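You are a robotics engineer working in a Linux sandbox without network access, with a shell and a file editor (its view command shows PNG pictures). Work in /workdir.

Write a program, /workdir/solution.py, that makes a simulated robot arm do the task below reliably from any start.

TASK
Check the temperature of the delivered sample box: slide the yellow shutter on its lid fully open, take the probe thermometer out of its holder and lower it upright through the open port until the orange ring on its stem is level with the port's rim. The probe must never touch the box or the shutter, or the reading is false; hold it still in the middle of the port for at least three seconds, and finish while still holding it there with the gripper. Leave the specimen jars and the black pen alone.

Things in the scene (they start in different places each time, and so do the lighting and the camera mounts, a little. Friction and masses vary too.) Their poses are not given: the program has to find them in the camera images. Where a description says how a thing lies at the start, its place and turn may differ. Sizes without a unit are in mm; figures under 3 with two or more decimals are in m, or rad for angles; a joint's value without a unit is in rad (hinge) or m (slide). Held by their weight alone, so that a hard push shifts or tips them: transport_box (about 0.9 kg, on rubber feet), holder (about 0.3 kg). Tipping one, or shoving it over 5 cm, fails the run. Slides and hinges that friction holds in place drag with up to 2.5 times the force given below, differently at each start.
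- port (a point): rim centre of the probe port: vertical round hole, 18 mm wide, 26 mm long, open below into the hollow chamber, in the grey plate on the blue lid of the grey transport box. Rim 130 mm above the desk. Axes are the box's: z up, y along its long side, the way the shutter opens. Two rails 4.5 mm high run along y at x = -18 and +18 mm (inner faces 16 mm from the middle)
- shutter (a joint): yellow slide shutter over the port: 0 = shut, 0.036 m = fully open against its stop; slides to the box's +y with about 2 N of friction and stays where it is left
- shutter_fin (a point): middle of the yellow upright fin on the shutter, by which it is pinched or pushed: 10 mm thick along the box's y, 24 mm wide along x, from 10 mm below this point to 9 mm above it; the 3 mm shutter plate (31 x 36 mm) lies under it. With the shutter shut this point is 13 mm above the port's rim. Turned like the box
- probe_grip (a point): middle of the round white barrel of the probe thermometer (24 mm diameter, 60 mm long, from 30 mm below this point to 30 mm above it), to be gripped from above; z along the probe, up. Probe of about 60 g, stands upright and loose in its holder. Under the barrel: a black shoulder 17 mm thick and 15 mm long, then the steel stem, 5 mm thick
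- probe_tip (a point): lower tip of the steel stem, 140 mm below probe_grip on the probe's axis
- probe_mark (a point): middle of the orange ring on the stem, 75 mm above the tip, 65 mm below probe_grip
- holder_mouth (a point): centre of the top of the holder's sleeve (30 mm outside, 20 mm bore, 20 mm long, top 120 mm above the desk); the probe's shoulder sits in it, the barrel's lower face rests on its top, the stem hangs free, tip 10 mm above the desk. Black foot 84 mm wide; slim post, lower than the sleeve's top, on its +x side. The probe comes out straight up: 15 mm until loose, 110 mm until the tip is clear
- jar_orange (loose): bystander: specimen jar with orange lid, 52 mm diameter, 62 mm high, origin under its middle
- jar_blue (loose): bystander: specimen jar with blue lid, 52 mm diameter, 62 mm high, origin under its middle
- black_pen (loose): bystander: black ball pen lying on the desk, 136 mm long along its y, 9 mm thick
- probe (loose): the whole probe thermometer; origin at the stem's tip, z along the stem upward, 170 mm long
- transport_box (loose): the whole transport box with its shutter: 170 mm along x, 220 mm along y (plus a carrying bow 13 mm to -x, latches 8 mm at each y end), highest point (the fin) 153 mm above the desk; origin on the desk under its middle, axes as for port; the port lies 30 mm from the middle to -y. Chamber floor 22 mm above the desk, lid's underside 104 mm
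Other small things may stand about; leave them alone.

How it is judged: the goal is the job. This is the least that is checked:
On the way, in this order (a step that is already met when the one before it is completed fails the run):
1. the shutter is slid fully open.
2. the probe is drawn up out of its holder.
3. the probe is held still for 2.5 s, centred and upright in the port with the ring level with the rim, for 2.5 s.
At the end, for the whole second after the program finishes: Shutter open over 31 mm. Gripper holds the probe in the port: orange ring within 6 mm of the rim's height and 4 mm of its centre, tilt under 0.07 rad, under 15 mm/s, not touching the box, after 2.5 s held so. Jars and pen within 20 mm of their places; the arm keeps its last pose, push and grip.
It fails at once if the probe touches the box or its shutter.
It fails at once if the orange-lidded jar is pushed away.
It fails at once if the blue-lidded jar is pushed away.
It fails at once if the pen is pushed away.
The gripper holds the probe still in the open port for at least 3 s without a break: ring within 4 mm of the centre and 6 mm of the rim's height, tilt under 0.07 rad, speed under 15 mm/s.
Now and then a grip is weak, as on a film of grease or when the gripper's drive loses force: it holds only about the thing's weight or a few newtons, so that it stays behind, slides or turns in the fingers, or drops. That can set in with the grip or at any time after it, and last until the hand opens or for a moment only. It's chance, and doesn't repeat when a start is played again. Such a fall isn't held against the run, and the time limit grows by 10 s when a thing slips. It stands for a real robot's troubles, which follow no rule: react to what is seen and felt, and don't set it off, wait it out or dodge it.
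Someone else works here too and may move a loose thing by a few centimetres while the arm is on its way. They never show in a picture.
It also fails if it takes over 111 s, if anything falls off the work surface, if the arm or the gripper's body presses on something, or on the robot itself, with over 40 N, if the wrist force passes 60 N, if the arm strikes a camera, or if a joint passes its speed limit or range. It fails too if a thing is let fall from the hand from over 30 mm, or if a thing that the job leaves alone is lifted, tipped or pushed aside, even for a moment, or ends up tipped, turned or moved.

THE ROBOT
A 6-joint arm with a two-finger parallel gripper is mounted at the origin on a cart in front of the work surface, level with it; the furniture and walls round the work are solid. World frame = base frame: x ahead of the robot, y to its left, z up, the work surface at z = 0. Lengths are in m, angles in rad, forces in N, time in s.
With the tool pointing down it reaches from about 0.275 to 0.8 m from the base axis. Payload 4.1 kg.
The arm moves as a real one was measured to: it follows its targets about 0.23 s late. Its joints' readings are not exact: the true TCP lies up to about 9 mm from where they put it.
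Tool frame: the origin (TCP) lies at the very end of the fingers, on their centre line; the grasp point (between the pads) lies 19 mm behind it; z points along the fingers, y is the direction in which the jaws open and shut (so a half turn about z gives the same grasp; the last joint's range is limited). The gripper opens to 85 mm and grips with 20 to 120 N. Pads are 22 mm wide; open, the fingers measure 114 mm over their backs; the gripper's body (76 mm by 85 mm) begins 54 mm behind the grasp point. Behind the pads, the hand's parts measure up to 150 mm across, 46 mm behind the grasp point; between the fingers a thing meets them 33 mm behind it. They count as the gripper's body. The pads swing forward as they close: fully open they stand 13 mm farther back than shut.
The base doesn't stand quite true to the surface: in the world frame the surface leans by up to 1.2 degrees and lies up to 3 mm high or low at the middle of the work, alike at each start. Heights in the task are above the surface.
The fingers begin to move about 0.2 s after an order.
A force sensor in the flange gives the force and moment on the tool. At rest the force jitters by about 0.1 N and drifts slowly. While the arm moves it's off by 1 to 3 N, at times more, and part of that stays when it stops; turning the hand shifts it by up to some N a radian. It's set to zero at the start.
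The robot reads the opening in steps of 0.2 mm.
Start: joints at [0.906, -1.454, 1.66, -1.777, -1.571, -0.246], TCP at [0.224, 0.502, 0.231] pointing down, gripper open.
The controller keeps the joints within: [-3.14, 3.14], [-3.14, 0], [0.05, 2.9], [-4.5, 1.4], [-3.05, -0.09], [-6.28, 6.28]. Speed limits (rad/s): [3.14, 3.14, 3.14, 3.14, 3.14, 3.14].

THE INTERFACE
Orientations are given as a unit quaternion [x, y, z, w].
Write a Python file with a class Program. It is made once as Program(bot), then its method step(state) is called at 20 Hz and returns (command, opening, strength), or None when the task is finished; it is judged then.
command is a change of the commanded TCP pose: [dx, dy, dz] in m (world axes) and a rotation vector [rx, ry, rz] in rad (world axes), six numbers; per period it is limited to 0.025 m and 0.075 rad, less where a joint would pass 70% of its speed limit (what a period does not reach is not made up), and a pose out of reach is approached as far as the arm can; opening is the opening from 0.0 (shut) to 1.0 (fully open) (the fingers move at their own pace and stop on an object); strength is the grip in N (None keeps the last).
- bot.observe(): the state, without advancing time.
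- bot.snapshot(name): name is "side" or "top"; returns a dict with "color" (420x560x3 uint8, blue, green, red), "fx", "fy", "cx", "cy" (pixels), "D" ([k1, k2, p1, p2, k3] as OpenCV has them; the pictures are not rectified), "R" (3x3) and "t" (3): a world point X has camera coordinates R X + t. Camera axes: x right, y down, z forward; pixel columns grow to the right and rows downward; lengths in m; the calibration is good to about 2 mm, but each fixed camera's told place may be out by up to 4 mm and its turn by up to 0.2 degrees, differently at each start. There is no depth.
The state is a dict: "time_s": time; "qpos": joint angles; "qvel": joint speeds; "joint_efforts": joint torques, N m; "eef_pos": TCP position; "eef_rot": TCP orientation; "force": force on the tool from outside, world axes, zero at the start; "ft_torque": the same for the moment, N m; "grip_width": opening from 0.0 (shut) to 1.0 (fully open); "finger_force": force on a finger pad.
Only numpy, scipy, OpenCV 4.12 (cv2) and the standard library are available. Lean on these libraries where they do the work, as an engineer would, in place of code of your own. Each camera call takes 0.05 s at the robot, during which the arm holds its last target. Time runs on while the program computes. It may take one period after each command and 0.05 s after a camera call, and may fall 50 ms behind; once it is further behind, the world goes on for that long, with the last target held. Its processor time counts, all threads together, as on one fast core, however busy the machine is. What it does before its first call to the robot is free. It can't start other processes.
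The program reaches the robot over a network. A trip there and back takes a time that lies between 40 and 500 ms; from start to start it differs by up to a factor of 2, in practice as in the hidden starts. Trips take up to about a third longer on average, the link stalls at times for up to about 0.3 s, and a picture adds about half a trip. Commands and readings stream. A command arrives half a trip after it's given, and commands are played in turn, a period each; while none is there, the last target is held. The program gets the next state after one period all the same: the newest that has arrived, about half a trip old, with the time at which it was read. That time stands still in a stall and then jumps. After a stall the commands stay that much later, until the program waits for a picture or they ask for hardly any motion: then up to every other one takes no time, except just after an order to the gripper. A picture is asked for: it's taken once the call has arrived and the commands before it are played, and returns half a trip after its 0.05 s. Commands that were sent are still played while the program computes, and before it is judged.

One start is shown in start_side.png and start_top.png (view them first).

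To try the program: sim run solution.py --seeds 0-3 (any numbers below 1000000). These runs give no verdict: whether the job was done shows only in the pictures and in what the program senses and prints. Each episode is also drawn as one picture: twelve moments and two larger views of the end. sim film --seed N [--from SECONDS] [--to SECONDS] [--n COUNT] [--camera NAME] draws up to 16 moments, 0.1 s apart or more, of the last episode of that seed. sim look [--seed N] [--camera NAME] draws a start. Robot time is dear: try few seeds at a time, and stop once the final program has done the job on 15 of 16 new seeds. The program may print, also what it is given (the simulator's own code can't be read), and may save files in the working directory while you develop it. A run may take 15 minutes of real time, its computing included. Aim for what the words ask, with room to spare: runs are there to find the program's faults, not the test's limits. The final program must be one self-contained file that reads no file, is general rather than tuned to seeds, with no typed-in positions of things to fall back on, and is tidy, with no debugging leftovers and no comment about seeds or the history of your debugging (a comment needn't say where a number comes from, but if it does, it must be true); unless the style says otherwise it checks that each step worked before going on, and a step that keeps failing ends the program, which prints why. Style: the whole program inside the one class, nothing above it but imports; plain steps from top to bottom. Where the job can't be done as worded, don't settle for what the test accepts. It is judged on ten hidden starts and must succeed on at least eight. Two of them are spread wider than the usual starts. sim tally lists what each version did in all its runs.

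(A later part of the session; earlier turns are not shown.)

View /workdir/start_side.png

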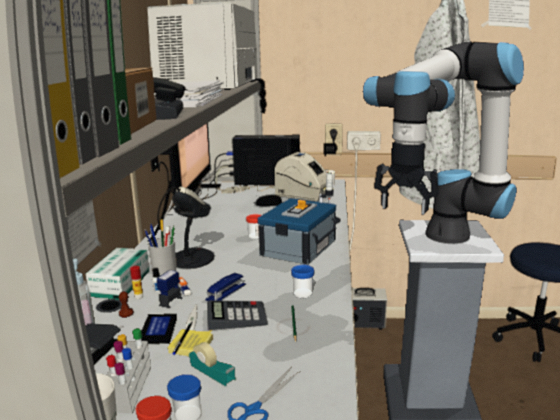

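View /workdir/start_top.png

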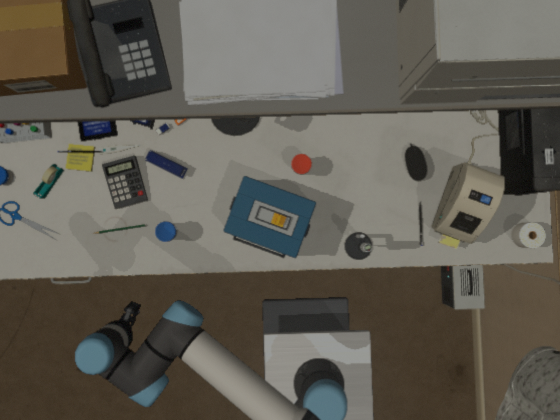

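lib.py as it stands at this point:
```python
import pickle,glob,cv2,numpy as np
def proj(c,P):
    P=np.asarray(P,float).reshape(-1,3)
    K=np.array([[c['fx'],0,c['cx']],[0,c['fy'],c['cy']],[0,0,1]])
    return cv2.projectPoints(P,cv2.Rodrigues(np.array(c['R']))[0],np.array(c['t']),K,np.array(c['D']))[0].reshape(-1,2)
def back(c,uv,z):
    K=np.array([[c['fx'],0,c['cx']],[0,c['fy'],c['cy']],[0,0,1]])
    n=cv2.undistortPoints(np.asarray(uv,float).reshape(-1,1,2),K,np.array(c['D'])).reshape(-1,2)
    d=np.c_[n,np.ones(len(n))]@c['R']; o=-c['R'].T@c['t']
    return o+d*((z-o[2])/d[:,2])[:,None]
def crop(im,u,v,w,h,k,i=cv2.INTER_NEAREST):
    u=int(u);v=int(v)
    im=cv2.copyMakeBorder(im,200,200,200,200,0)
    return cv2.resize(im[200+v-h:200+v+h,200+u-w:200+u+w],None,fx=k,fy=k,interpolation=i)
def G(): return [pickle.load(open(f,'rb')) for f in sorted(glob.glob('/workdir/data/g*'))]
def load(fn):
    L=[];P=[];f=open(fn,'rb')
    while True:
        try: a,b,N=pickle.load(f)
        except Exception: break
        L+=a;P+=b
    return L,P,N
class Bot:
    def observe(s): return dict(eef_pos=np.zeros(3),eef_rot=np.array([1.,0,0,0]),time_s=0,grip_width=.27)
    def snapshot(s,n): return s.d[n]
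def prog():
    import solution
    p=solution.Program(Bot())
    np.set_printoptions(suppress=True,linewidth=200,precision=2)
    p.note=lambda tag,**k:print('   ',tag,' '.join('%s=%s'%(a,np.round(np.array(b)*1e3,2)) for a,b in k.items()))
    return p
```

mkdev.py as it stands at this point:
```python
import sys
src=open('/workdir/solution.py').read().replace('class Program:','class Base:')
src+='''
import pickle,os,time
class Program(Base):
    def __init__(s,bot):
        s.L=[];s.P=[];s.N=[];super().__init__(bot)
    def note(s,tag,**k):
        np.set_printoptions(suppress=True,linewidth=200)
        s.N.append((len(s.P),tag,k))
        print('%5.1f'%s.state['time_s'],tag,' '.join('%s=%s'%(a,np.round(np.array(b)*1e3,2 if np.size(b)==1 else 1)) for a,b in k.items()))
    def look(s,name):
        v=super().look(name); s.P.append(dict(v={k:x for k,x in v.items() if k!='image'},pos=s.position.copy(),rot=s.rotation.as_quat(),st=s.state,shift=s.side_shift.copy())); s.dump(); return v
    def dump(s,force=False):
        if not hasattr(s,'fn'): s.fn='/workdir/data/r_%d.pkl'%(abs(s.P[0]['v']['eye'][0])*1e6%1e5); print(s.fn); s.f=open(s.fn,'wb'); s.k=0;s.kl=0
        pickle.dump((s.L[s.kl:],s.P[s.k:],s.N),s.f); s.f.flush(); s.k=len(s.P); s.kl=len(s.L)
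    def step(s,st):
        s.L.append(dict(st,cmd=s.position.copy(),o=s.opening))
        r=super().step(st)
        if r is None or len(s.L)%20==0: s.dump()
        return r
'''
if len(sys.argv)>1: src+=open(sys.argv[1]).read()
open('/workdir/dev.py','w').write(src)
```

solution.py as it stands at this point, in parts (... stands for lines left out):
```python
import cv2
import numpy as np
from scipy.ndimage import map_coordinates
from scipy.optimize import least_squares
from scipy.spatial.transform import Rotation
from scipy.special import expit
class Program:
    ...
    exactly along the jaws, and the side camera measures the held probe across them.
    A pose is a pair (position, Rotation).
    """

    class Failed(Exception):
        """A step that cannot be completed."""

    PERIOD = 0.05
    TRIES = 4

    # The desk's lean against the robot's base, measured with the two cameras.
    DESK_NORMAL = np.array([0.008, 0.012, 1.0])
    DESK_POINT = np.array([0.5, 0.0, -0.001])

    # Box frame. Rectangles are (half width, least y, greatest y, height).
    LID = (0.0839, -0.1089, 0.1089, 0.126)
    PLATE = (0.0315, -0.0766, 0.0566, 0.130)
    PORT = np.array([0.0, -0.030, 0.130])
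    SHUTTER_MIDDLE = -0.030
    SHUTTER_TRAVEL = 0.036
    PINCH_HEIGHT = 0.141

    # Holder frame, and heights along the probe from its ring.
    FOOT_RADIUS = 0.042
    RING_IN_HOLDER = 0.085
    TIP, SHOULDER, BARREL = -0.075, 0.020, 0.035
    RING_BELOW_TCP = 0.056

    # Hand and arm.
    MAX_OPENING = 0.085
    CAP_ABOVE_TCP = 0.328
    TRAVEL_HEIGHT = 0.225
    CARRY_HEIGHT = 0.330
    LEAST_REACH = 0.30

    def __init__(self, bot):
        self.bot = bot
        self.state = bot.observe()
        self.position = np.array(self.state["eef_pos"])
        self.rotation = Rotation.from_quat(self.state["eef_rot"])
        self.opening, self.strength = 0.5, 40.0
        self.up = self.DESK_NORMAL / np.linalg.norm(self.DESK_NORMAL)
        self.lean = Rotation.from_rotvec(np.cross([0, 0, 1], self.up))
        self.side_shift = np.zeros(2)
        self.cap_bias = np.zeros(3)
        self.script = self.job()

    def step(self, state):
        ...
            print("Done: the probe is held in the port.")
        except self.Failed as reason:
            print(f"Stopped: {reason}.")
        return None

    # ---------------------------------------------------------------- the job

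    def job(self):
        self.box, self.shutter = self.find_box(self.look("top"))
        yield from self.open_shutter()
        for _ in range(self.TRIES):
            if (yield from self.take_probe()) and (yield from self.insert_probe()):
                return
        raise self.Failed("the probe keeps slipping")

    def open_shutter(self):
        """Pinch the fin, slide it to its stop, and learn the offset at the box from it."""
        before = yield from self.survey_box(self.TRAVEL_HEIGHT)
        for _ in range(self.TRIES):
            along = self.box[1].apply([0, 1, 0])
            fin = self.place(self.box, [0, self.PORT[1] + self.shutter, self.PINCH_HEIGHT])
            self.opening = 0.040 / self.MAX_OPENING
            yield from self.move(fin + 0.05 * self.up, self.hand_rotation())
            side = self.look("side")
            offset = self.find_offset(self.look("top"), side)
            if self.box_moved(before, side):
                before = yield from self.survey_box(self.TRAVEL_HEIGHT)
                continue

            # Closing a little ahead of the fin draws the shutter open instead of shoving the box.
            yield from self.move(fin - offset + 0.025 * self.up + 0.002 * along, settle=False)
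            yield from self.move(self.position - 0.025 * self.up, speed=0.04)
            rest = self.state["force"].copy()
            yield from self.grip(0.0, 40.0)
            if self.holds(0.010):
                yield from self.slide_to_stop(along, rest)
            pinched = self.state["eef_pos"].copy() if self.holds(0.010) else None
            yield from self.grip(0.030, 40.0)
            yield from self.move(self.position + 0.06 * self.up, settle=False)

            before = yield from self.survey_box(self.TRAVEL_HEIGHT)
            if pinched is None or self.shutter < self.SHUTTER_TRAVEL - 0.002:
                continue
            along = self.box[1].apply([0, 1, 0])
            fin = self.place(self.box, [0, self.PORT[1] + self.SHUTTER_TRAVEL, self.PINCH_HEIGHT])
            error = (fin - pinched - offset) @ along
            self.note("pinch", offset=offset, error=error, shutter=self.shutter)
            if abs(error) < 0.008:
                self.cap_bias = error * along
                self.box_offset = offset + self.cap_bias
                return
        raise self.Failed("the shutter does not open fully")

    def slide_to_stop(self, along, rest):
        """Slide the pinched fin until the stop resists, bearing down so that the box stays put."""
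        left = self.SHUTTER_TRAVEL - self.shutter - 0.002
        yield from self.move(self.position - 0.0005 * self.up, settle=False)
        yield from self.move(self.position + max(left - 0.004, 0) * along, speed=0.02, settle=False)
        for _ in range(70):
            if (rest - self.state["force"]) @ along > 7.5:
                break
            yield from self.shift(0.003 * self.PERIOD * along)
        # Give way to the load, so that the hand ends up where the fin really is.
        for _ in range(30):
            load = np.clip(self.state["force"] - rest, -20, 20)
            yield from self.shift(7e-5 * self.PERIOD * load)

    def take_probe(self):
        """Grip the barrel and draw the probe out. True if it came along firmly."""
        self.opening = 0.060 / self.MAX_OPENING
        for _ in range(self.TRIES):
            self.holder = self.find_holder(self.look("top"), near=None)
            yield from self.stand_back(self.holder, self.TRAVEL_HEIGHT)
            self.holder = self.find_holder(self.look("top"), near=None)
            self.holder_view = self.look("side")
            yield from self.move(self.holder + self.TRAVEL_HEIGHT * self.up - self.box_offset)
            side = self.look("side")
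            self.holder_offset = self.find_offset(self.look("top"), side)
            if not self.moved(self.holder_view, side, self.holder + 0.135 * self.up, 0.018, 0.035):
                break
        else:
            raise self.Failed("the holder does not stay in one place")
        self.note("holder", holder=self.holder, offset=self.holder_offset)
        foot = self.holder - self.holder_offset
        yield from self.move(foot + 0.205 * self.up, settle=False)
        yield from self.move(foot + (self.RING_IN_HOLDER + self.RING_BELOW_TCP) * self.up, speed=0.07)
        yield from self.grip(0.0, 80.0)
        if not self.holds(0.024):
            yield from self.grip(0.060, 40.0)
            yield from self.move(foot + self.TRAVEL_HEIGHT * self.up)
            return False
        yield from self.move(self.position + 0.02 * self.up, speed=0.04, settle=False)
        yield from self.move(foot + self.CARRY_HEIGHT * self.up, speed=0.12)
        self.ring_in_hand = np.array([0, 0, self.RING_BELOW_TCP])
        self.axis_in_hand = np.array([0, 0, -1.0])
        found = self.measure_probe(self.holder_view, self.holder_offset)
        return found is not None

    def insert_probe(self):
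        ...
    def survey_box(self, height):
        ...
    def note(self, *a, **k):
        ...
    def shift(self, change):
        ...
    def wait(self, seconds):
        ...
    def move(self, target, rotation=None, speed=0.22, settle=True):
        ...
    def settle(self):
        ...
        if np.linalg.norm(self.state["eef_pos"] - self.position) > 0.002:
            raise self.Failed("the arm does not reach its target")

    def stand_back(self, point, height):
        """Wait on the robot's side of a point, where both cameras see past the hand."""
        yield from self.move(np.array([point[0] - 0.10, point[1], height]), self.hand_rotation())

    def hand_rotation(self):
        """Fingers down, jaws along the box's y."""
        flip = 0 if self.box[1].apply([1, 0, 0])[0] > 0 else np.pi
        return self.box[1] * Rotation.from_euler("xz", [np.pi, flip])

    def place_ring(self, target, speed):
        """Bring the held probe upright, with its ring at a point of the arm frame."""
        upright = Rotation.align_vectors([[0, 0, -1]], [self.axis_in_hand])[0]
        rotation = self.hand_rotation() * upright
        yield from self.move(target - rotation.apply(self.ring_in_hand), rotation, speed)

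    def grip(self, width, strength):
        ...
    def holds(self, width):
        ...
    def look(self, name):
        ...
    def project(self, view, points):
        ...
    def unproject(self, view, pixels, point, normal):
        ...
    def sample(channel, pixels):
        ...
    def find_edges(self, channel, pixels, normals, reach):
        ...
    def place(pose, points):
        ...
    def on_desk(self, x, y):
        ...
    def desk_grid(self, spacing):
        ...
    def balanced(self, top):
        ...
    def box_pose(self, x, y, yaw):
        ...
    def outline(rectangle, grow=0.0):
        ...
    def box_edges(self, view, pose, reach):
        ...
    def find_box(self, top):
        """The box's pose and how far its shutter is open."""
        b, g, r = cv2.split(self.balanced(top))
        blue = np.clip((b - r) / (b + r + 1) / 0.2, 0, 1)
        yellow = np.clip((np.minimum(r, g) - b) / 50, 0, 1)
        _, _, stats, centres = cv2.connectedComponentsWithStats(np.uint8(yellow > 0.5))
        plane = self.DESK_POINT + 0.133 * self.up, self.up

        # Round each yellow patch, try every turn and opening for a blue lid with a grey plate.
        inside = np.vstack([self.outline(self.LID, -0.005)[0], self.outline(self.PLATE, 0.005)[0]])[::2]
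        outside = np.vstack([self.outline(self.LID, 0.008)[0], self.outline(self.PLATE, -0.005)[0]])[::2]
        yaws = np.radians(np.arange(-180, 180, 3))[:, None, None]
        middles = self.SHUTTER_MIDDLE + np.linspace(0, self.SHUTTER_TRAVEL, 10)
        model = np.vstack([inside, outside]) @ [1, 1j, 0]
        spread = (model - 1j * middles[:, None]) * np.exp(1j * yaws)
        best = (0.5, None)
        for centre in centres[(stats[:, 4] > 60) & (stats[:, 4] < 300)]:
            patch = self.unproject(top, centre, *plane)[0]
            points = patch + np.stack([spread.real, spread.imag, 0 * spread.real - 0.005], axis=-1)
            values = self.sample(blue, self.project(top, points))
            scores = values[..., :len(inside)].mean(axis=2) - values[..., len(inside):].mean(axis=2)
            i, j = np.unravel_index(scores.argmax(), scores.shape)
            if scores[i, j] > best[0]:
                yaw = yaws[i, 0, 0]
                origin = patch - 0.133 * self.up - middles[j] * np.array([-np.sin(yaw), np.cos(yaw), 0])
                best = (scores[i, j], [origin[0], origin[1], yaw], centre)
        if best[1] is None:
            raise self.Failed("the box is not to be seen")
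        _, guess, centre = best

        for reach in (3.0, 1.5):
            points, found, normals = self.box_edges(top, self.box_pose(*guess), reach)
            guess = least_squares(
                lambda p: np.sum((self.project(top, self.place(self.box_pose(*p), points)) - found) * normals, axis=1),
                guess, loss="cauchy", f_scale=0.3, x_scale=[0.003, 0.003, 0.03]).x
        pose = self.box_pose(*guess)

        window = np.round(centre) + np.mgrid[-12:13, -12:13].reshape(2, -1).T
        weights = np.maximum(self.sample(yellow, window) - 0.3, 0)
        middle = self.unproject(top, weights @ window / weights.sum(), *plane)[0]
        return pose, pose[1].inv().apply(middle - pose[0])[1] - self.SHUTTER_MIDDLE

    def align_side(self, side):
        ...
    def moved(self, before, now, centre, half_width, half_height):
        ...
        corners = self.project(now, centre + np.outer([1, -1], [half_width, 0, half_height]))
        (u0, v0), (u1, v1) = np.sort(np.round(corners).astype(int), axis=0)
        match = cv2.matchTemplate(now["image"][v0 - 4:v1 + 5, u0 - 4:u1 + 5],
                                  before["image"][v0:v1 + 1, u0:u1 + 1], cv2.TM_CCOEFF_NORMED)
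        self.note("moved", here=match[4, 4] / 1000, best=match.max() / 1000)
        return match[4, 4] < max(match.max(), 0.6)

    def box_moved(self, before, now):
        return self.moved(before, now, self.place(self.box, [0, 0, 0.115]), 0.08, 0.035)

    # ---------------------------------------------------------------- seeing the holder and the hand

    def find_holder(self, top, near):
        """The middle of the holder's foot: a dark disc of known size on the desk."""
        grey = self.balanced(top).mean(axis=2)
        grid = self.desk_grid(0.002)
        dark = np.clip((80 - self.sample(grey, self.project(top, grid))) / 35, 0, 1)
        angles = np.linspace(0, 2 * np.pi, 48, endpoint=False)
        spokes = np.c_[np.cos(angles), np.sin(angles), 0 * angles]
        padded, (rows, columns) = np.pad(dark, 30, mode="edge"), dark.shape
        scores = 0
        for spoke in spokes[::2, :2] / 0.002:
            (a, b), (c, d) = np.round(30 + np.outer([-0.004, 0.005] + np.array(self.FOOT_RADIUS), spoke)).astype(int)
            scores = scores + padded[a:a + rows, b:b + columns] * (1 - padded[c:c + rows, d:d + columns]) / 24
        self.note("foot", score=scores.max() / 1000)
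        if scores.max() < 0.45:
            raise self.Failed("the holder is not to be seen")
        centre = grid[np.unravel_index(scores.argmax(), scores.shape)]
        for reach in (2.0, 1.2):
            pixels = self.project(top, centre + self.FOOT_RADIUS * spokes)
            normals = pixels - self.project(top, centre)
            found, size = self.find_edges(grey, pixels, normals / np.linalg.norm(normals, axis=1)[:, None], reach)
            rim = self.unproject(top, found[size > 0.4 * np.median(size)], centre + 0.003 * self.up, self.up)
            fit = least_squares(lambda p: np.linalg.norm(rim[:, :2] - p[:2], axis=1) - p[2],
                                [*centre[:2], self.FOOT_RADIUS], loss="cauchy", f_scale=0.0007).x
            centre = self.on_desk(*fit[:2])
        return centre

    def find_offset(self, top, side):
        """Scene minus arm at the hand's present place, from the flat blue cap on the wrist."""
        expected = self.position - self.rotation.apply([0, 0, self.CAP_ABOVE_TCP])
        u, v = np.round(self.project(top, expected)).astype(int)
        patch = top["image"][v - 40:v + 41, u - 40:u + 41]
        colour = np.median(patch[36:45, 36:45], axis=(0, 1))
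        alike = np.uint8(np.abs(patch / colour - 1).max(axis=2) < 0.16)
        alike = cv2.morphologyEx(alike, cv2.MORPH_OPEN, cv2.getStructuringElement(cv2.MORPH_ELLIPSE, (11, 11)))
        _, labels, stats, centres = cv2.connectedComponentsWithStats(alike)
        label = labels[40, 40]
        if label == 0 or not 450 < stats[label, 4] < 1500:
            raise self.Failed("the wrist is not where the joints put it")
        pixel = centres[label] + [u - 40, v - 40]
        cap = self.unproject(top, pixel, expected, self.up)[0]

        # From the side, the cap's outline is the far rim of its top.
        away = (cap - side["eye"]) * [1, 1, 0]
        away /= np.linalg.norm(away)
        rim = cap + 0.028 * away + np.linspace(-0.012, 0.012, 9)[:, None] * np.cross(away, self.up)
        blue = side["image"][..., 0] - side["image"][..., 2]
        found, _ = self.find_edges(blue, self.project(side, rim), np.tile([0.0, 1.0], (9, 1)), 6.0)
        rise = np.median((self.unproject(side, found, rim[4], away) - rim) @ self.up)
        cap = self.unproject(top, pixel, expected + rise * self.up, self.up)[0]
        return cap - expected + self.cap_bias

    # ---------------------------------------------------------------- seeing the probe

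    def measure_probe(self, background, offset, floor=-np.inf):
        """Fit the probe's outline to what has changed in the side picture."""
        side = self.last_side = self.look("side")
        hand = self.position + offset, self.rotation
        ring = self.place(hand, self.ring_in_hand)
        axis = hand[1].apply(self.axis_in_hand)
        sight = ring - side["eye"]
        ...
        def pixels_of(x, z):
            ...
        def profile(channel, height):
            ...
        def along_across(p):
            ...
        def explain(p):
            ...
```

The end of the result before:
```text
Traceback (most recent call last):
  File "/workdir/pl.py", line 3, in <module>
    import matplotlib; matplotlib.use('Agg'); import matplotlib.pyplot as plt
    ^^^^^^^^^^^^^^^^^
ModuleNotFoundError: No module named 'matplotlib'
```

```bash
cd /workdir; cat > t3.py <<'E'
from lib import *
import sys
from scipy.spatial.transform import Rotation as Ro
p=prog();O=[]
for f in sys.argv[1:]:
    L,P,N=load('data/r_%s.pkl'%f)
    for tag in ('holder','cap'):
        n,_,k=[x for x in N if x[1]==tag][-1 if tag=='holder' else 1]
        d=P[n-2];assert d['v']['name']=='side';v=d['v'];v['image']=v['color'].astype('f');p.side_shift=d['shift']
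        o=d['pos']+k['offset'];away=(o-v['eye'])*[1,1,0];away/=np.linalg.norm(away);right=np.cross(away,[0,0,1]);ax=-Ro.from_quat(d['rot']).apply([0,0,1])
        Z,X=np.meshgrid(np.arange(.35,-.15,-.0005),np.arange(-.05,.05,.0005),indexing='ij')
        uv=p.project(v,o+X[...,None]*right+Z[...,None]*ax).astype('f')
        im=cv2.remap(v['color'],uv[...,0],uv[...,1],cv2.INTER_CUBIC);im=(255*(im/255)**.6).astype('uint8');im[::8,100]=(0,255,0);im[700,::4]=(0,255,0);im[::100,:8]=(0,0,255);O.append(im)
cv2.imwrite('s.png',np.hstack(O))
E
python3 t3.py 76854 92301 93890 67908
```

View /workdir/s.png

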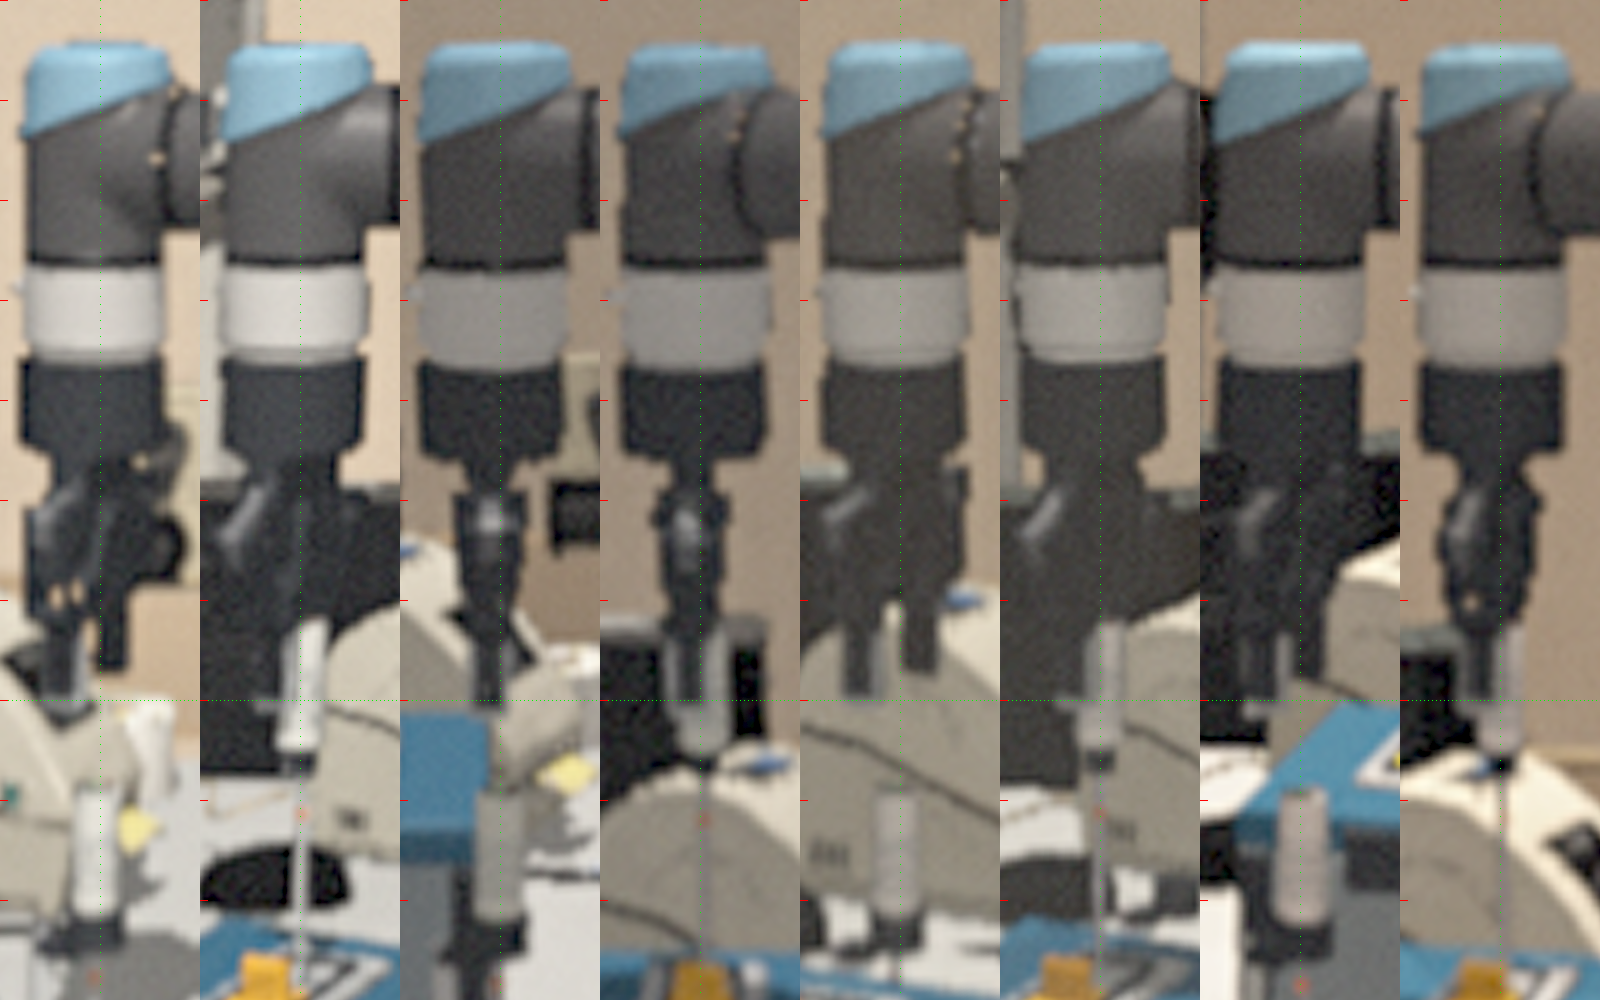

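```bash
cd /workdir; cat > edit.py <<'E'
s=open('solution.py').read()
def between(a,b,new):
    global s
    i=s.index(a);j=s.index(b,i) if b else len(s);s=s[:i]+new+s[j:]
def rep(a,b):
    global s
    assert s.count(a)==1,a;s=s.replace(a,b)
rep('''    PERIOD = 0.05
''','''    class Slipped(Exception):
        """The probe has moved in the fingers, or left them."""

    PERIOD = 0.05
''')
rep("    SHUTTER_MIDDLE = -0.030\n","")
s=s.replace("self.SHUTTER_MIDDLE","self.PORT[1]")
rep("CAP_ABOVE_TCP = 0.328","CAP_ABOVE_TCP = 0.332\n    CAP_INWARD = 0.005")
between("    def job(self):","    def slide_to_stop",'''    def job(self):
        top = self.look("top")
        self.box, self.shutter = self.find_box(top)
        self.holder = self.find_holder(top)
        yield from self.open_shutter()
        take = self.take_from_holder
        for _ in range(self.TRIES):
            try:
                yield from take()
                yield from self.insert_probe()
                return
            except self.Slipped as reason:
                print(f"Gripping again: {reason}.")
            if self.holds(self.BARREL_WIDTH):
                yield from self.put_back()
                take = self.take_from_holder
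            else:
                take = yield from self.find_lost_probe()
        raise self.Failed("the probe keeps slipping")

    def open_shutter(self):
        """Pinch the fin, slide it to its stop, and learn the offset at the box from it."""
        yield from self.survey_box(self.TRAVEL_HEIGHT)
        for _ in range(self.TRIES):
            along = self.box[1].apply([0, 1, 0])
            fin = self.place(self.box, [0, self.PORT[1] + self.shutter, self.PINCH_HEIGHT])
            self.opening = 1.0
            yield from self.move(fin + 0.045 * self.up, self.hand_rotation())
            offset = self.find_offset()

            # Wide open, the fingertips stay above the fin even if the box has been moved.
            # Closing a little ahead of the fin draws the shutter open instead of shoving the box.
            yield from self.move(fin - offset + 0.002 * along, speed=0.06)
            pinched = None
            if not self.box_moved(self.look("side")):
                rest = self.state["force"].copy()
                yield from self.grip(0.0, 40.0)
                if self.holds(self.FIN_WIDTH):
                    yield from self.slide_to_stop(along, rest)
                if self.holds(self.FIN_WIDTH):
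                    pinched = self.state["eef_pos"].copy()
                yield from self.grip(0.030, 40.0)
            yield from self.move(self.position + 0.06 * self.up, settle=False)

            yield from self.survey_box(self.TRAVEL_HEIGHT)
            if pinched is None or self.shutter < self.SHUTTER_TRAVEL - 0.001:
                continue
            along = self.box[1].apply([0, 1, 0])
            fin = self.place(self.box, [0, self.PORT[1] + self.SHUTTER_TRAVEL, self.PINCH_HEIGHT])
            error = fin - pinched - offset
            self.note("pinch", offset=offset, error=error @ along, all=error, shutter=self.shutter)
            if np.linalg.norm(error) < 0.010:
                self.cap_bias = (error @ along) * along
                self.box_offset = offset + self.cap_bias
                return
        raise self.Failed("the shutter does not open fully")

''')
between("    def take_probe(self):","    def note(",'''    def take_from_holder(self):
        """Straddle the barrel, make sure it is still there, and draw the probe out."""
        for _ in range(self.TRIES):
            self.opening = 1.0
            yield from self.survey_holder(self.TRAVEL_HEIGHT)
            self.probe_in_holder = self.holder_view
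            yield from self.move(self.holder + 0.205 * self.up - self.box_offset)
            self.holder_offset = self.find_offset()
            self.note("holder", holder=self.holder, offset=self.holder_offset)
            if self.holder_moved(self.look("side")):
                continue
            ring = self.holder + self.RING_IN_HOLDER * self.up - self.holder_offset
            yield from self.move(ring + self.RING_BELOW_TCP * self.up, speed=0.06)
            if not self.holder_moved(self.look("side")):
                yield from self.draw_out(self.RING_BELOW_TCP, self.holder_view, self.holder_offset)
                return
            yield from self.move(self.position + 0.08 * self.up, settle=False)
        raise self.Failed("the holder does not stay in one place")

    def take_from_port(self):
        """Draw out a probe that has dropped into the port, keeping the fingers above the fin."""
        depth = self.RING_BELOW_TCP + 0.009
        ring = self.place(self.box, self.PORT) - self.BARREL * self.up - self.box_offset
        self.opening = 1.0
        yield from self.move(ring + 0.130 * self.up, self.hand_rotation())
        yield from self.move(ring + depth * self.up, speed=0.06)
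        yield from self.draw_out(depth, self.empty_port, self.box_offset)

    def draw_out(self, depth, background, offset):
        """Close on the barrel, with the ring a depth below the TCP, and lift the probe clear."""
        self.in_hand = [np.array([0, 0, depth, 0.0])]
        yield from self.grip(0.0, 80.0)
        yield from self.move(self.position + 0.02 * self.up, speed=0.04, settle=False)
        yield from self.move(self.position + (self.CARRY_HEIGHT - self.position[2]) * self.up, speed=0.12)
        self.check_probe(background, offset, slack=0.008, fresh=True)

    def insert_probe(self):
        """Lower the probe into the port in stages, measuring it at each, and hold it there."""
        for _ in range(self.TRIES):
            yield from self.survey_box(self.CARRY_HEIGHT)
            if self.shutter < self.SHUTTER_TRAVEL - 0.003:
                raise self.Failed("the shutter is no longer open")
            self.empty_port = self.box_view
            port = self.place(self.box, self.PORT)
            for height, speed in ((0.140, 0.15), (0.110, 0.05), (0.088, 0.04)):
                yield from self.place_ring(port + height * self.up - self.box_offset, speed)
                first = height == 0.140
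                side = self.check_probe(self.box_view, self.box_offset, 0.007 if first else 0.004, fresh=first)
                if self.box_moved(side):
                    yield from self.rise()
                    break
            else:
                break
        else:
            raise self.Failed("the box does not stay in one place")

        # From here on the fin hides whatever is near the rim.
        hidden = port[2] + 0.015
        for height in (0.030, 0.0):
            yield from self.place_ring(port + height * self.up - self.box_offset, 0.04)
            self.check_probe(self.box_view, self.box_offset, 0.004, hidden=hidden)
        start = self.state["time_s"]
        while self.state["time_s"] < start + 3.5:
            yield from self.wait(0.1)
            self.check_probe(self.box_view, self.box_offset, 0.004, hidden=hidden)

    def put_back(self):
        """Stand a probe that has slipped in its holder again, and let go of it."""
        yield from self.rise()
        yield from self.survey_holder(self.CARRY_HEIGHT)
        seat = self.holder + self.RING_IN_HOLDER * self.up - self.holder_offset
        for height in (0.165, 0.125):
            yield from self.place_ring(seat + height * self.up, 0.12)
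            seen = self.find_probe(self.look("side"), self.holder_view, self.holder_offset)
            if seen is not None:
                self.in_hand = [seen]
        yield from self.place_ring(seat + 0.115 * self.up, 0.05)
        yield from self.place_ring(seat + 0.018 * self.up, 0.06)
        yield from self.grip(0.034, 40.0)
        self.opening = 1.0
        yield from self.wait(0.5)
        yield from self.move(self.position + 0.07 * self.up, settle=False)

    def find_lost_probe(self):
        """See where a probe that has left the fingers stands. Returns the step that takes it."""
        self.opening = 1.0
        yield from self.rise()
        yield from self.survey_holder(self.TRAVEL_HEIGHT)
        if not self.moved(self.probe_in_holder, self.holder_view, self.holder + 0.140 * self.up, 0.016, 0.035):
            return self.take_from_holder
        yield from self.survey_box(self.TRAVEL_HEIGHT)
        if self.port_is_covered(self.look("top")):
            return self.take_from_port
        raise self.Failed("the probe has fallen and stands neither in its holder nor in the port")

    def survey_box(self, height):
        """Locate the box from a place where the hand does not hide it."""
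        yield from self.stand_back(self.place(self.box, self.PORT), height)
        self.box, self.shutter = self.find_box(self.look("top"))
        self.box_view = self.look("side")
        self.align_side(self.box_view)
        self.note("box", pos=self.box[0], yaw=self.box[1].as_rotvec()[2], shutter=self.shutter, shift=self.side_shift / 1000)

    def survey_holder(self, height):
        """Locate the holder from a place where the hand does not hide it."""
        yield from self.stand_back(self.holder, height)
        self.holder = self.find_holder(self.look("top"))
        self.holder_view = self.look("side")

    def check_probe(self, background, offset, slack, fresh=False, hidden=-np.inf):
        """Make sure the probe is where it was in the hand. Returns the side picture.

        The measurement joins the earlier ones in self.in_hand, or replaces them if fresh.
        """
        for _ in range(2):
            side = self.look("side")
            if not self.holds(self.BARREL_WIDTH):
                raise self.Slipped("the probe is not in the fingers")
            seen = self.find_probe(side, background, offset, hidden)
            if seen is None:
                continue
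            change = np.abs(seen - np.mean(self.in_hand, axis=0))
            if change[:3].max() < slack and change[3] < 12 * slack:
                if hidden == -np.inf:
                    self.in_hand = [seen] if fresh else self.in_hand + [seen]
                return side
        if seen is not None:
            self.in_hand = [seen]
        raise self.Slipped("the probe has moved in the fingers")

''')
rep('''    def hand_rotation(self):''','''    def rise(self):
        """Go straight up until the tip of a held probe is clear of everything."""
        depth = np.mean(self.in_hand, axis=0)[2]
        height = self.CARRY_HEIGHT + max(depth - self.RING_BELOW_TCP, 0)
        yield from self.move(self.position + max(height - self.position[2], 0) * self.up, speed=0.10, settle=False)

    def hand_rotation(self):''')
between("        upright = Rotation.align","    def grip(",'''        *ring, tilt = np.mean(self.in_hand, axis=0)
        rotation = self.hand_rotation() * Rotation.from_rotvec([0, tilt, 0])
        yield from self.move(target - rotation.apply(ring), rotation, speed)

''')
rep("    PINCH_HEIGHT = 0.141\n","    FIN_WIDTH = 0.010\n    PINCH_HEIGHT = 0.141\n")
rep("    RING_BELOW_TCP = 0.056\n","    BARREL_WIDTH = 0.024\n    RING_BELOW_TCP = 0.056\n")
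between("    def box_moved(","    # ---------------------------------------------------------------- seeing the holder",'''    def box_moved(self, side):
        end = max((self.place(self.box, [0, y, 0.085]) for y in self.LID[1:3]), key=lambda p: p @ side["eye"])
        return self.moved(self.box_view, side, end, 0.09, 0.04)

    def port_is_covered(self, top):
        """An open port is much darker than the plate round it."""
        points = self.PORT + np.array([[0, 0, 0], [0.026, 0, 0], [-0.026, 0, 0]])
        port, *plate = self.sample(top["image"].mean(axis=2), self.project(top, self.place(self.box, points)))
        self.note("port", ratio=port / max(plate) / 1000)
        return port > 0.62 * max(plate)

''')
rep("def find_holder(self, top, near):","def find_holder(self, top):")
rep('''    def find_offset(self, top, side):
        """Scene minus arm at the hand's present place, from the flat blue cap on the wrist."""
        expected = self.position - self.rotation.apply([0, 0, self.CAP_ABOVE_TCP])
''','''    def holder_moved(self, side):
        return self.moved(self.holder_view, side, self.holder + 0.117 * self.up, 0.018, 0.016)

    def find_offset(self):
        """Scene minus arm at the hand's present place, from the flat blue cap on the wrist."""
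        top, side = self.look("top"), self.look("side")
        bearing = self.state["qpos"][0]
        expected = self.position - self.rotation.apply([0, 0, self.CAP_ABOVE_TCP])
        expected -= self.CAP_INWARD * np.array([np.cos(bearing), np.sin(bearing), 0])
''')
between("    def measure_probe(",None,'''    def find_probe(self, side, background, offset, hidden=-np.inf):
        """The held probe as (ring x, y, z in the tool frame, tilt about the tool's y), or None.

        It is sought on an upright sheet through its expected place, facing the side camera;
        there a pose is (ring to the right, ring up, tilt to the right). Heights below hidden
        are left out, and the tilt is then taken as known.
        """
        hand = self.position + offset, self.rotation
        *ring, tilt = np.mean(self.in_hand, axis=0)
        ring, axis = self.place(hand, ring), hand[1].apply([np.sin(tilt), 0, -np.cos(tilt)])
        away = (ring - side["eye"]) * [1, 1, 0]
        away /= np.linalg.norm(away)
        sheet = np.array([np.cross(away, [0, 0, 1]), [0, 0, 1]])
        whole = hidden == -np.inf
        lines = [np.array([0, 0, np.arctan2(*(sheet @ axis))])]
        if whole:
            lines.append(self.find_stem(side, background, ring, sheet, self.place(hand, [0, 0, -0.019])))
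        fits = [self.fit_probe(side, background, ring, sheet, line, hidden) for line in lines]
        quality, pose = max(fits, key=lambda fit: fit[0])

        # The pads keep the probe in the plane midway between them.
        ends = pose[:2] + np.outer([0, 0.05], [np.sin(pose[2]), np.cos(pose[2])])
        ends = self.unproject(side, self.project(side, ring + ends @ sheet), hand[0], hand[1].apply([0, 1, 0]))
        low, high = hand[1].inv().apply(ends - hand[0])
        seen = np.r_[low, np.arctan2(high[0] - low[0], low[2] - high[2])]
        self.note("probe", seen=seen, q=[f[0] / 10 for f in fits])
        return seen if quality > 0.3 else None

    def find_stem(self, side, background, origin, sheet, grasp):
        """The thin line from between the pads along which the picture has changed."""
        change = np.minimum(np.linalg.norm(side["image"] - background["image"], axis=2), 25)
        asides, tilts, depths = np.meshgrid(np.arange(-0.014, 0.0141, 0.001), np.arange(-0.6, 0.6, 0.015),
                                            np.linspace(0.075, 0.135, 13), indexing="ij")
        points = sheet @ (grasp - origin) + np.stack([asides - depths * np.sin(tilts), -depths * np.cos(tilts)], -1)
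        left, middle, right = (self.sample(change, self.project(side, origin + (points + [d, 0]) @ sheet))
                               for d in (-0.007, 0, 0.007))
        ridge = (middle - np.maximum(left, right)).mean(axis=2)
        i, j = np.unravel_index(ridge.argmax(), ridge.shape)
        return np.r_[points[i, j, 0], tilts[i, j, 0]]

    def fit_probe(self, side, background, origin, sheet, guess, hidden):
        """Fit a drawing of the probe over the background: the share of change explained, and the pose."""
        whole = hidden == -np.inf
        grey, red = side["image"].mean(axis=2), side["image"][..., 2] - side["image"][..., 1]

        # Along the line, look for the step from black shoulder to white barrel, and the orange ring.
        line = np.array([np.sin(guess[2]), np.cos(guess[2])])
        rings = guess[:2] + np.arange(-0.045 if whole else -0.020, 0.018, 0.001)[:, None] * line

        def profile(channel, height):
            return self.sample(channel, self.project(side, origin + (rings + height * line) @ sheet))

        likeness = np.log((profile(grey, self.BARREL + 0.001) + 10) / (profile(grey, self.BARREL - 0.008) + 10))
        if whole:
            likeness += (profile(red, 0) - np.maximum(profile(red, 0.009), profile(red, -0.009))) / 15
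        guess = np.r_[rings[likeness.argmax()], guess[2]]

        def along_across(flat, pose):
            x, z = (flat - pose[:2]).T
            return x * np.sin(pose[2]) + z * np.cos(pose[2]), x * np.cos(pose[2]) - z * np.sin(pose[2])

        centre = np.round(self.project(side, origin + guess[:2] @ sheet)).astype(int)
        pixels = centre + np.mgrid[-20:21, -20:36].reshape(2, -1).T
        points = self.unproject(side, pixels, origin, np.cross(*sheet))
        flat = (points - origin) @ sheet.T
        t, s = along_across(flat, guess)
        near = (t > self.TIP - 0.008) & (t < self.BARREL + 0.008) & (points[:, 2] > hidden)
        near &= np.abs(s) < np.where(t > 0.012, 0.017, 0.009)
        if near.sum() < 20:
            return 0.0, guess
        flat, (u, v) = flat[near], pixels[near].T
        seen, behind = side["image"][v, u], background["image"][v, u]
        sight = origin - side["eye"]
        dip = -sight[2] / np.linalg.norm(sight[:2])
        blur = 0.36 * np.linalg.norm(sight) / side["fx"]

        def misfit(pose):
            """Barrel, shoulder, ring and stem each get the colour that fits best."""
            t, s = along_across(flat, pose if whole else [*pose, guess[2]])
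            covers, free = [], np.ones(len(t))
            for radius, low, high in ((0.012, self.BARREL, 1), (0.0085, self.SHOULDER, 1),
                                      (0.0027, -0.003, 0.003), (0.0025, self.TIP, 1)):
                front = t + dip * np.sqrt(np.maximum(radius ** 2 - s ** 2, 0))
                cover = expit((s + radius) / blur) - expit((s - radius) / blur)
                cover *= expit((front - low) / blur) - expit((front - high) / blur)
                covers.append(np.minimum(cover, free))
                free = free - covers[-1]
            design = np.c_[np.transpose(covers), covers[0] * s / 0.012]
            rest = seen - free[:, None] * behind
            colours = np.linalg.solve(design.T @ design + 0.01 * np.eye(5), design.T @ rest)
            return (rest - design @ colours).ravel()

        count = 3 if whole else 2
        fit = least_squares(misfit, guess[:count], loss="soft_l1", f_scale=4.0,
                            x_scale=[0.001, 0.001, 0.02][:count], max_nfev=12)
        return 1 - np.abs(fit.fun).sum() / np.abs(seen - behind).sum(), np.r_[fit.x, guess[count:]]
''')
rep("self.opening, self.strength = 0.5, 40.0","self.opening, self.strength = 1.0, 40.0")
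open('solution.py','w').write(s)
E
python3 edit.py; python3 mkdev.py; sim run dev.py --seeds 2,6,7,8 2>&1 | head -5; 
```

```text
seed 2: ran (57.0 s, 0.06 s of it while the program computed)
  peaks (forces smoothed over 0.04 s; joint_speed as a share of its limit): {'wrist_N': 11.96, 'joint_speed': 0.24}; upsets: ['transport_box was moved 19 mm at 5.2 s']
  printed:
    /workdir/data/r_76854.pkl
      0.0 foot score=0.89
```

```bash
cd /workdir; cat > show.py <<'E'
import sys
from lib import *
np.set_printoptions(suppress=True,linewidth=200)
for f in sys.argv[1:]:
    L,P,N=load(f);print(f,L[-1]['time_s'])
    for n,tag,k in N: print(' %3d %5.1f'%(n,P[n-1]['st']['time_s']),tag,' '.join('%s=%s'%(a,np.round(np.array(b)*1e3,2 if np.size(b)==1 else 1)) for a,b in k.items()))
E
python3 show.py $(ls -t data/r_* | head -4); sim tally
```

```text
data/r_66746.pkl 59.075
   1   0.0 foot score=0.88
   3   3.2 box pos=[537.7 183.5  -3.5] yaw=229.89 shutter=0.85 shift=[ 0.  -2.5]
   6   8.1 moved here=0.56 best=0.93
   8  10.6 box pos=[546.7 196.5  -3.7] yaw=229.94 shutter=0.91 shift=[ 0.1 -2.4]
  11  15.6 moved here=0.93 best=0.93
  13  27.5 box pos=[546.3 201.   -3.8] yaw=227.93 shutter=35.94 shift=[ 0.1 -2.3]
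  13  27.5 pinch offset=[-0.7 -5.1  0.6] error=-1.13 all=[ 0.6 -1.   0. ] shutter=35.94
  14  31.1 foot score=0.88
  17  33.6 holder holder=[ 443.8 -221.2    2.1] offset=[-3.2 -4.6  0.7]
  18  33.6 moved here=0.99 best=0.99
  19  36.8 moved here=0.99 best=0.99
  20  41.4 probe seen=[-0.4 -0.  56.6 13.6] q=[77.3 77.3]
  22  44.6 box pos=[546.3 201.   -3.8] yaw=228.03 shutter=35.96 shift=[ 0.1 -2.3]
  23  47.1 probe seen=[  2.   -0.   54.8 -19.9] q=[76.1 78.3]
  23  47.1 moved here=0.98 best=0.98
  24  48.9 probe seen=[  1.2  -0.   55.1 -11.1] q=[74.  73.9]
  24  48.9 moved here=0.97 best=0.97
  25  50.6 probe seen=[ 1.6 -0.  55.3 -2.4] q=[62.3 63.5]
  25  50.6 moved here=0.97 best=0.97
  26  53.2 probe seen=[  1.6  -0.   55.1 -11.2] q=[54.86]
  27  55.1 probe seen=[  2.3   0.   55.  -11.2] q=[80.64]
  28  55.6 probe seen=[  2.2   0.   55.3 -11.2] q=[81.3]
  29  56.2 probe seen=[  2.3   0.   55.4 -11.2] q=[80.74]
  30  56.8 probe seen=[  2.2   0.   55.4 -11.2] q=[80.95]
  31  57.3 probe seen=[  2.3   0.   55.2 -11.2] q=[80.95]
  32  57.9 probe seen=[  2.3   0.   55.3 -11.2] q=[81.15]
  33  58.5 probe seen=[  2.3   0.   55.3 -11.2] q=[80.46]
  34  59.1 probe seen=[  2.3  -0.   55.3 -11.2] q=[80.67]
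data/r_93922.pkl 48.05
   1   0.0 foot score=0.96
   3   3.8 box pos=[483.  -14.9  -0.7] yaw=-216.19 shutter=2.4 shift=[ 0.3 -0.7]
   6   8.3 moved here=1.0 best=1.0
   8  19.1 box pos=[483.8 -13.1  -0.7] yaw=-217.48 shutter=36.05 shift=[ 0.3 -0.7]
   8  19.1 pinch offset=[ 0.6 -2.7  0.6] error=-1.17 all=[ 0.  -1.2 -0. ] shutter=36.05
   9  21.7 foot score=0.91
  12  24.0 holder holder=[499.6 164.1  -3. ] offset=[ 1.  -4.7  1.9]
  13  24.0 moved here=1.0 best=1.0
  14  26.9 moved here=1.0 best=1.0
  15  31.7 probe seen=[ -1.8   0.   56.5 -11.5] q=[82.2 81.7]
  17  34.1 box pos=[483.8 -13.   -0.7] yaw=-217.64 shutter=36.01 shift=[ 0.3 -0.8]
  18  36.4 probe seen=[-2.1  0.  55.6  1. ] q=[74.  74.9]
  18  36.4 moved here=1.0 best=1.0
  19  38.1 probe seen=[-2.3 -0.  54.6 -0.3] q=[77.5 77.4]
  19  38.1 moved here=1.0 best=1.0
  20  39.7 probe seen=[-2.   0.  55.3 -9. ] q=[71.6 72.8]
  20  39.7 moved here=1.0 best=1.0
  21  42.2 probe seen=[-1.7 -0.  55.7 -2.8] q=[77.46]
  22  44.0 probe seen=[-1.3 -0.  56.2 -2.8] q=[74.34]
  23  44.5 probe seen=[-1.2  0.  56.2 -2.8] q=[72.92]
  24  45.1 probe seen=[-1.3 -0.  56.2 -2.8] q=[74.75]
  25  45.6 probe seen=[-1.4 -0.  56.2 -2.8] q=[74.06]
  26  46.1 probe seen=[-1.2 -0.  56.2 -2.8] q=[76.71]
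  27  46.6 probe seen=[-1.3  0.  56.2 -2.8] q=[75.28]
  28  47.0 probe seen=[-1.4  0.  56.2 -2.8] q=[74.68]
  29  47.5 probe seen=[-1.3 -0.  56.3 -2.8] q=[75.37]
  30  48.0 probe seen=[-1.3  0.  56.2 -2.8] q=[75.08]
data/r_76854.pkl 55.2
   1   0.0 foot score=0.89
   3   3.2 box pos=[563.3 224.4  -4.2] yaw=-326.96 shutter=3.56 shift=[-0.8  2.1]
   6   7.9 moved here=0.37 best=0.93
   8  10.3 box pos=[580.  215.5  -4.2] yaw=-326.43 shutter=3.36 shift=[-0.7  2. ]
  11  15.0 moved here=1.0 best=1.0
  13  26.2 box pos=[581.2 217.1  -4.3] yaw=-327.88 shutter=36.12 shift=[-0.7  2.1]
  13  26.2 pinch offset=[ 4.9 -0.8  0.8] error=-2.18 all=[-0.4 -2.2  0.1] shutter=36.12
  14  29.2 foot score=0.89
  17  31.6 holder holder=[427.9 -15.5  -0.2] offset=[ 2.2 -1.7 -1.4]
  18  31.6 moved here=0.98 best=0.98
  19  34.6 moved here=0.97 best=0.97
  20  39.2 probe seen=[-1.6  0.  56.2 31.2] q=[62.1 61.8]
  22  41.4 box pos=[581.2 217.1  -4.3] yaw=-327.79 shutter=36.11 shift=[-0.7  2. ]
  23  43.7 probe seen=[-1.1  0.  57.6 -0.4] q=[77.4 76.6]
  23  43.7 moved here=1.0 best=1.0
  24  45.6 probe seen=[ -1.5  -0.   57.6 -10.8] q=[78.  78.1]
  24  45.6 moved here=1.0 best=1.0
  25  47.3 probe seen=[ -1.3   0.   57.2 -17.2] q=[72.2 72.4]
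  25  47.3 moved here=1.0 best=1.0
  26  49.8 probe seen=[-0.6  0.  57.6 -9.5] q=[70.91]
  27  51.6 probe seen=[-1.3  0.  57.5 -9.5] q=[71.49]
  28  52.2 probe seen=[-1.3  0.  57.5 -9.5] q=[71.5]
  29  52.7 probe seen=[-1.3  0.  57.5 -9.5] q=[71.63]
  30  53.2 probe seen=[-1.3  0.  57.5 -9.5] q=[71.35]
  31  53.7 probe seen=[-1.3  0.  57.5 -9.5] q=[71.63]
  32  54.2 probe seen=[-1.3  0.  57.5 -9.5] q=[71.07]
  33  54.7 probe seen=[-1.3  0.  57.5 -9.5] q=[71.34]
  34  55.2 probe seen=[-1.3  0.  57.5 -9.5] q=[71.68]
data/r_76569.pkl 48.65
   1   0.0 foot score=0.9
   3   3.1 box pos=[482.3 198.2  -3.2] yaw=-97.41 shutter=4.93 shift=[0.9 0.1]
   6   7.9 moved here=1.0 best=1.0
   8  18.4 box pos=[482.8 199.3  -3.3] yaw=-98.28 shutter=36.19 shift=[0.8 0.2]
   8  18.4 pinch offset=[ 2.1 -5.3  2.7] error=-1.24 all=[ 0.2 -1.3  0. ] shutter=36.19
   9  21.6 foot score=0.9
  12  23.9 holder holder=[ 477.6 -138.     0.8] offset=[ 0.5 -6.1  2.5]
  13  23.9 moved here=1.0 best=1.0
  14  27.0 moved here=1.0 best=1.0
  15  31.5 probe seen=[-2.5 -0.  54.9  5. ] q=[66.7 66.6]
  17  34.2 box pos=[482.8 199.3  -3.3] yaw=-98.23 shutter=36.18 shift=[0.8 0.2]
  18  36.6 probe seen=[ -0.1  -0.   55.  -10.3] q=[77.2 77.1]
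  18  36.6 moved here=1.0 best=1.0
  19  38.4 probe seen=[  0.2  -0.   55.1 -10.3] q=[69.1 69.1]
  19  38.4 moved here=1.0 best=1.0
  20  40.0 probe seen=[  0.4  -0.   55.  -14.9] q=[68. 68.]
  20  40.0 moved here=1.0 best=1.0
  21  42.6 probe seen=[  0.8  -0.   55.  -11.9] q=[77.24]
  22  44.5 probe seen=[  1.6   0.   55.6 -11.9] q=[74.17]
  23  45.0 probe seen=[  1.7   0.   55.6 -11.9] q=[74.11]
  24  45.5 probe seen=[  1.7   0.   55.6 -11.9] q=[74.05]
  25  46.1 probe seen=[  1.7   0.   55.6 -11.9] q=[74.3]
  26  46.6 probe seen=[  1.6   0.   55.5 -11.9] q=[74.51]
  27  47.1 probe seen=[  1.7   0.   55.6 -11.9] q=[74.19]
  28  47.6 probe seen=[  1.6   0.   55.6 -11.9] q=[74.41]
  29  47.9 probe seen=[  1.7   0.   55.6 -11.9] q=[74.]
  30  48.6 probe seen=[  1.6   0.   55.5 -11.9] q=[73.34]
version 1, grab.py: 12 runs, on seeds 0-11; peak wrist force 0 N, highest fall 0 mm, largest shift of a thing to be left alone 0 mm
version 2, ex1.py: 2 runs, on seeds 3-4; peak wrist force 60 N, highest fall 0 mm, largest shift of a thing to be left alone 0 mm
version 3, dev.py: 4 runs, on seeds 2-5; peak wrist force 15 N, highest fall 0 mm, largest shift of a thing to be left alone 0 mm
version 4, dev.py: 4 runs, on seeds 2,6-8; peak wrist force 14 N, highest fall 0 mm, largest shift of a thing to be left alone 0 mm
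The program as it stands hasn't run.
```

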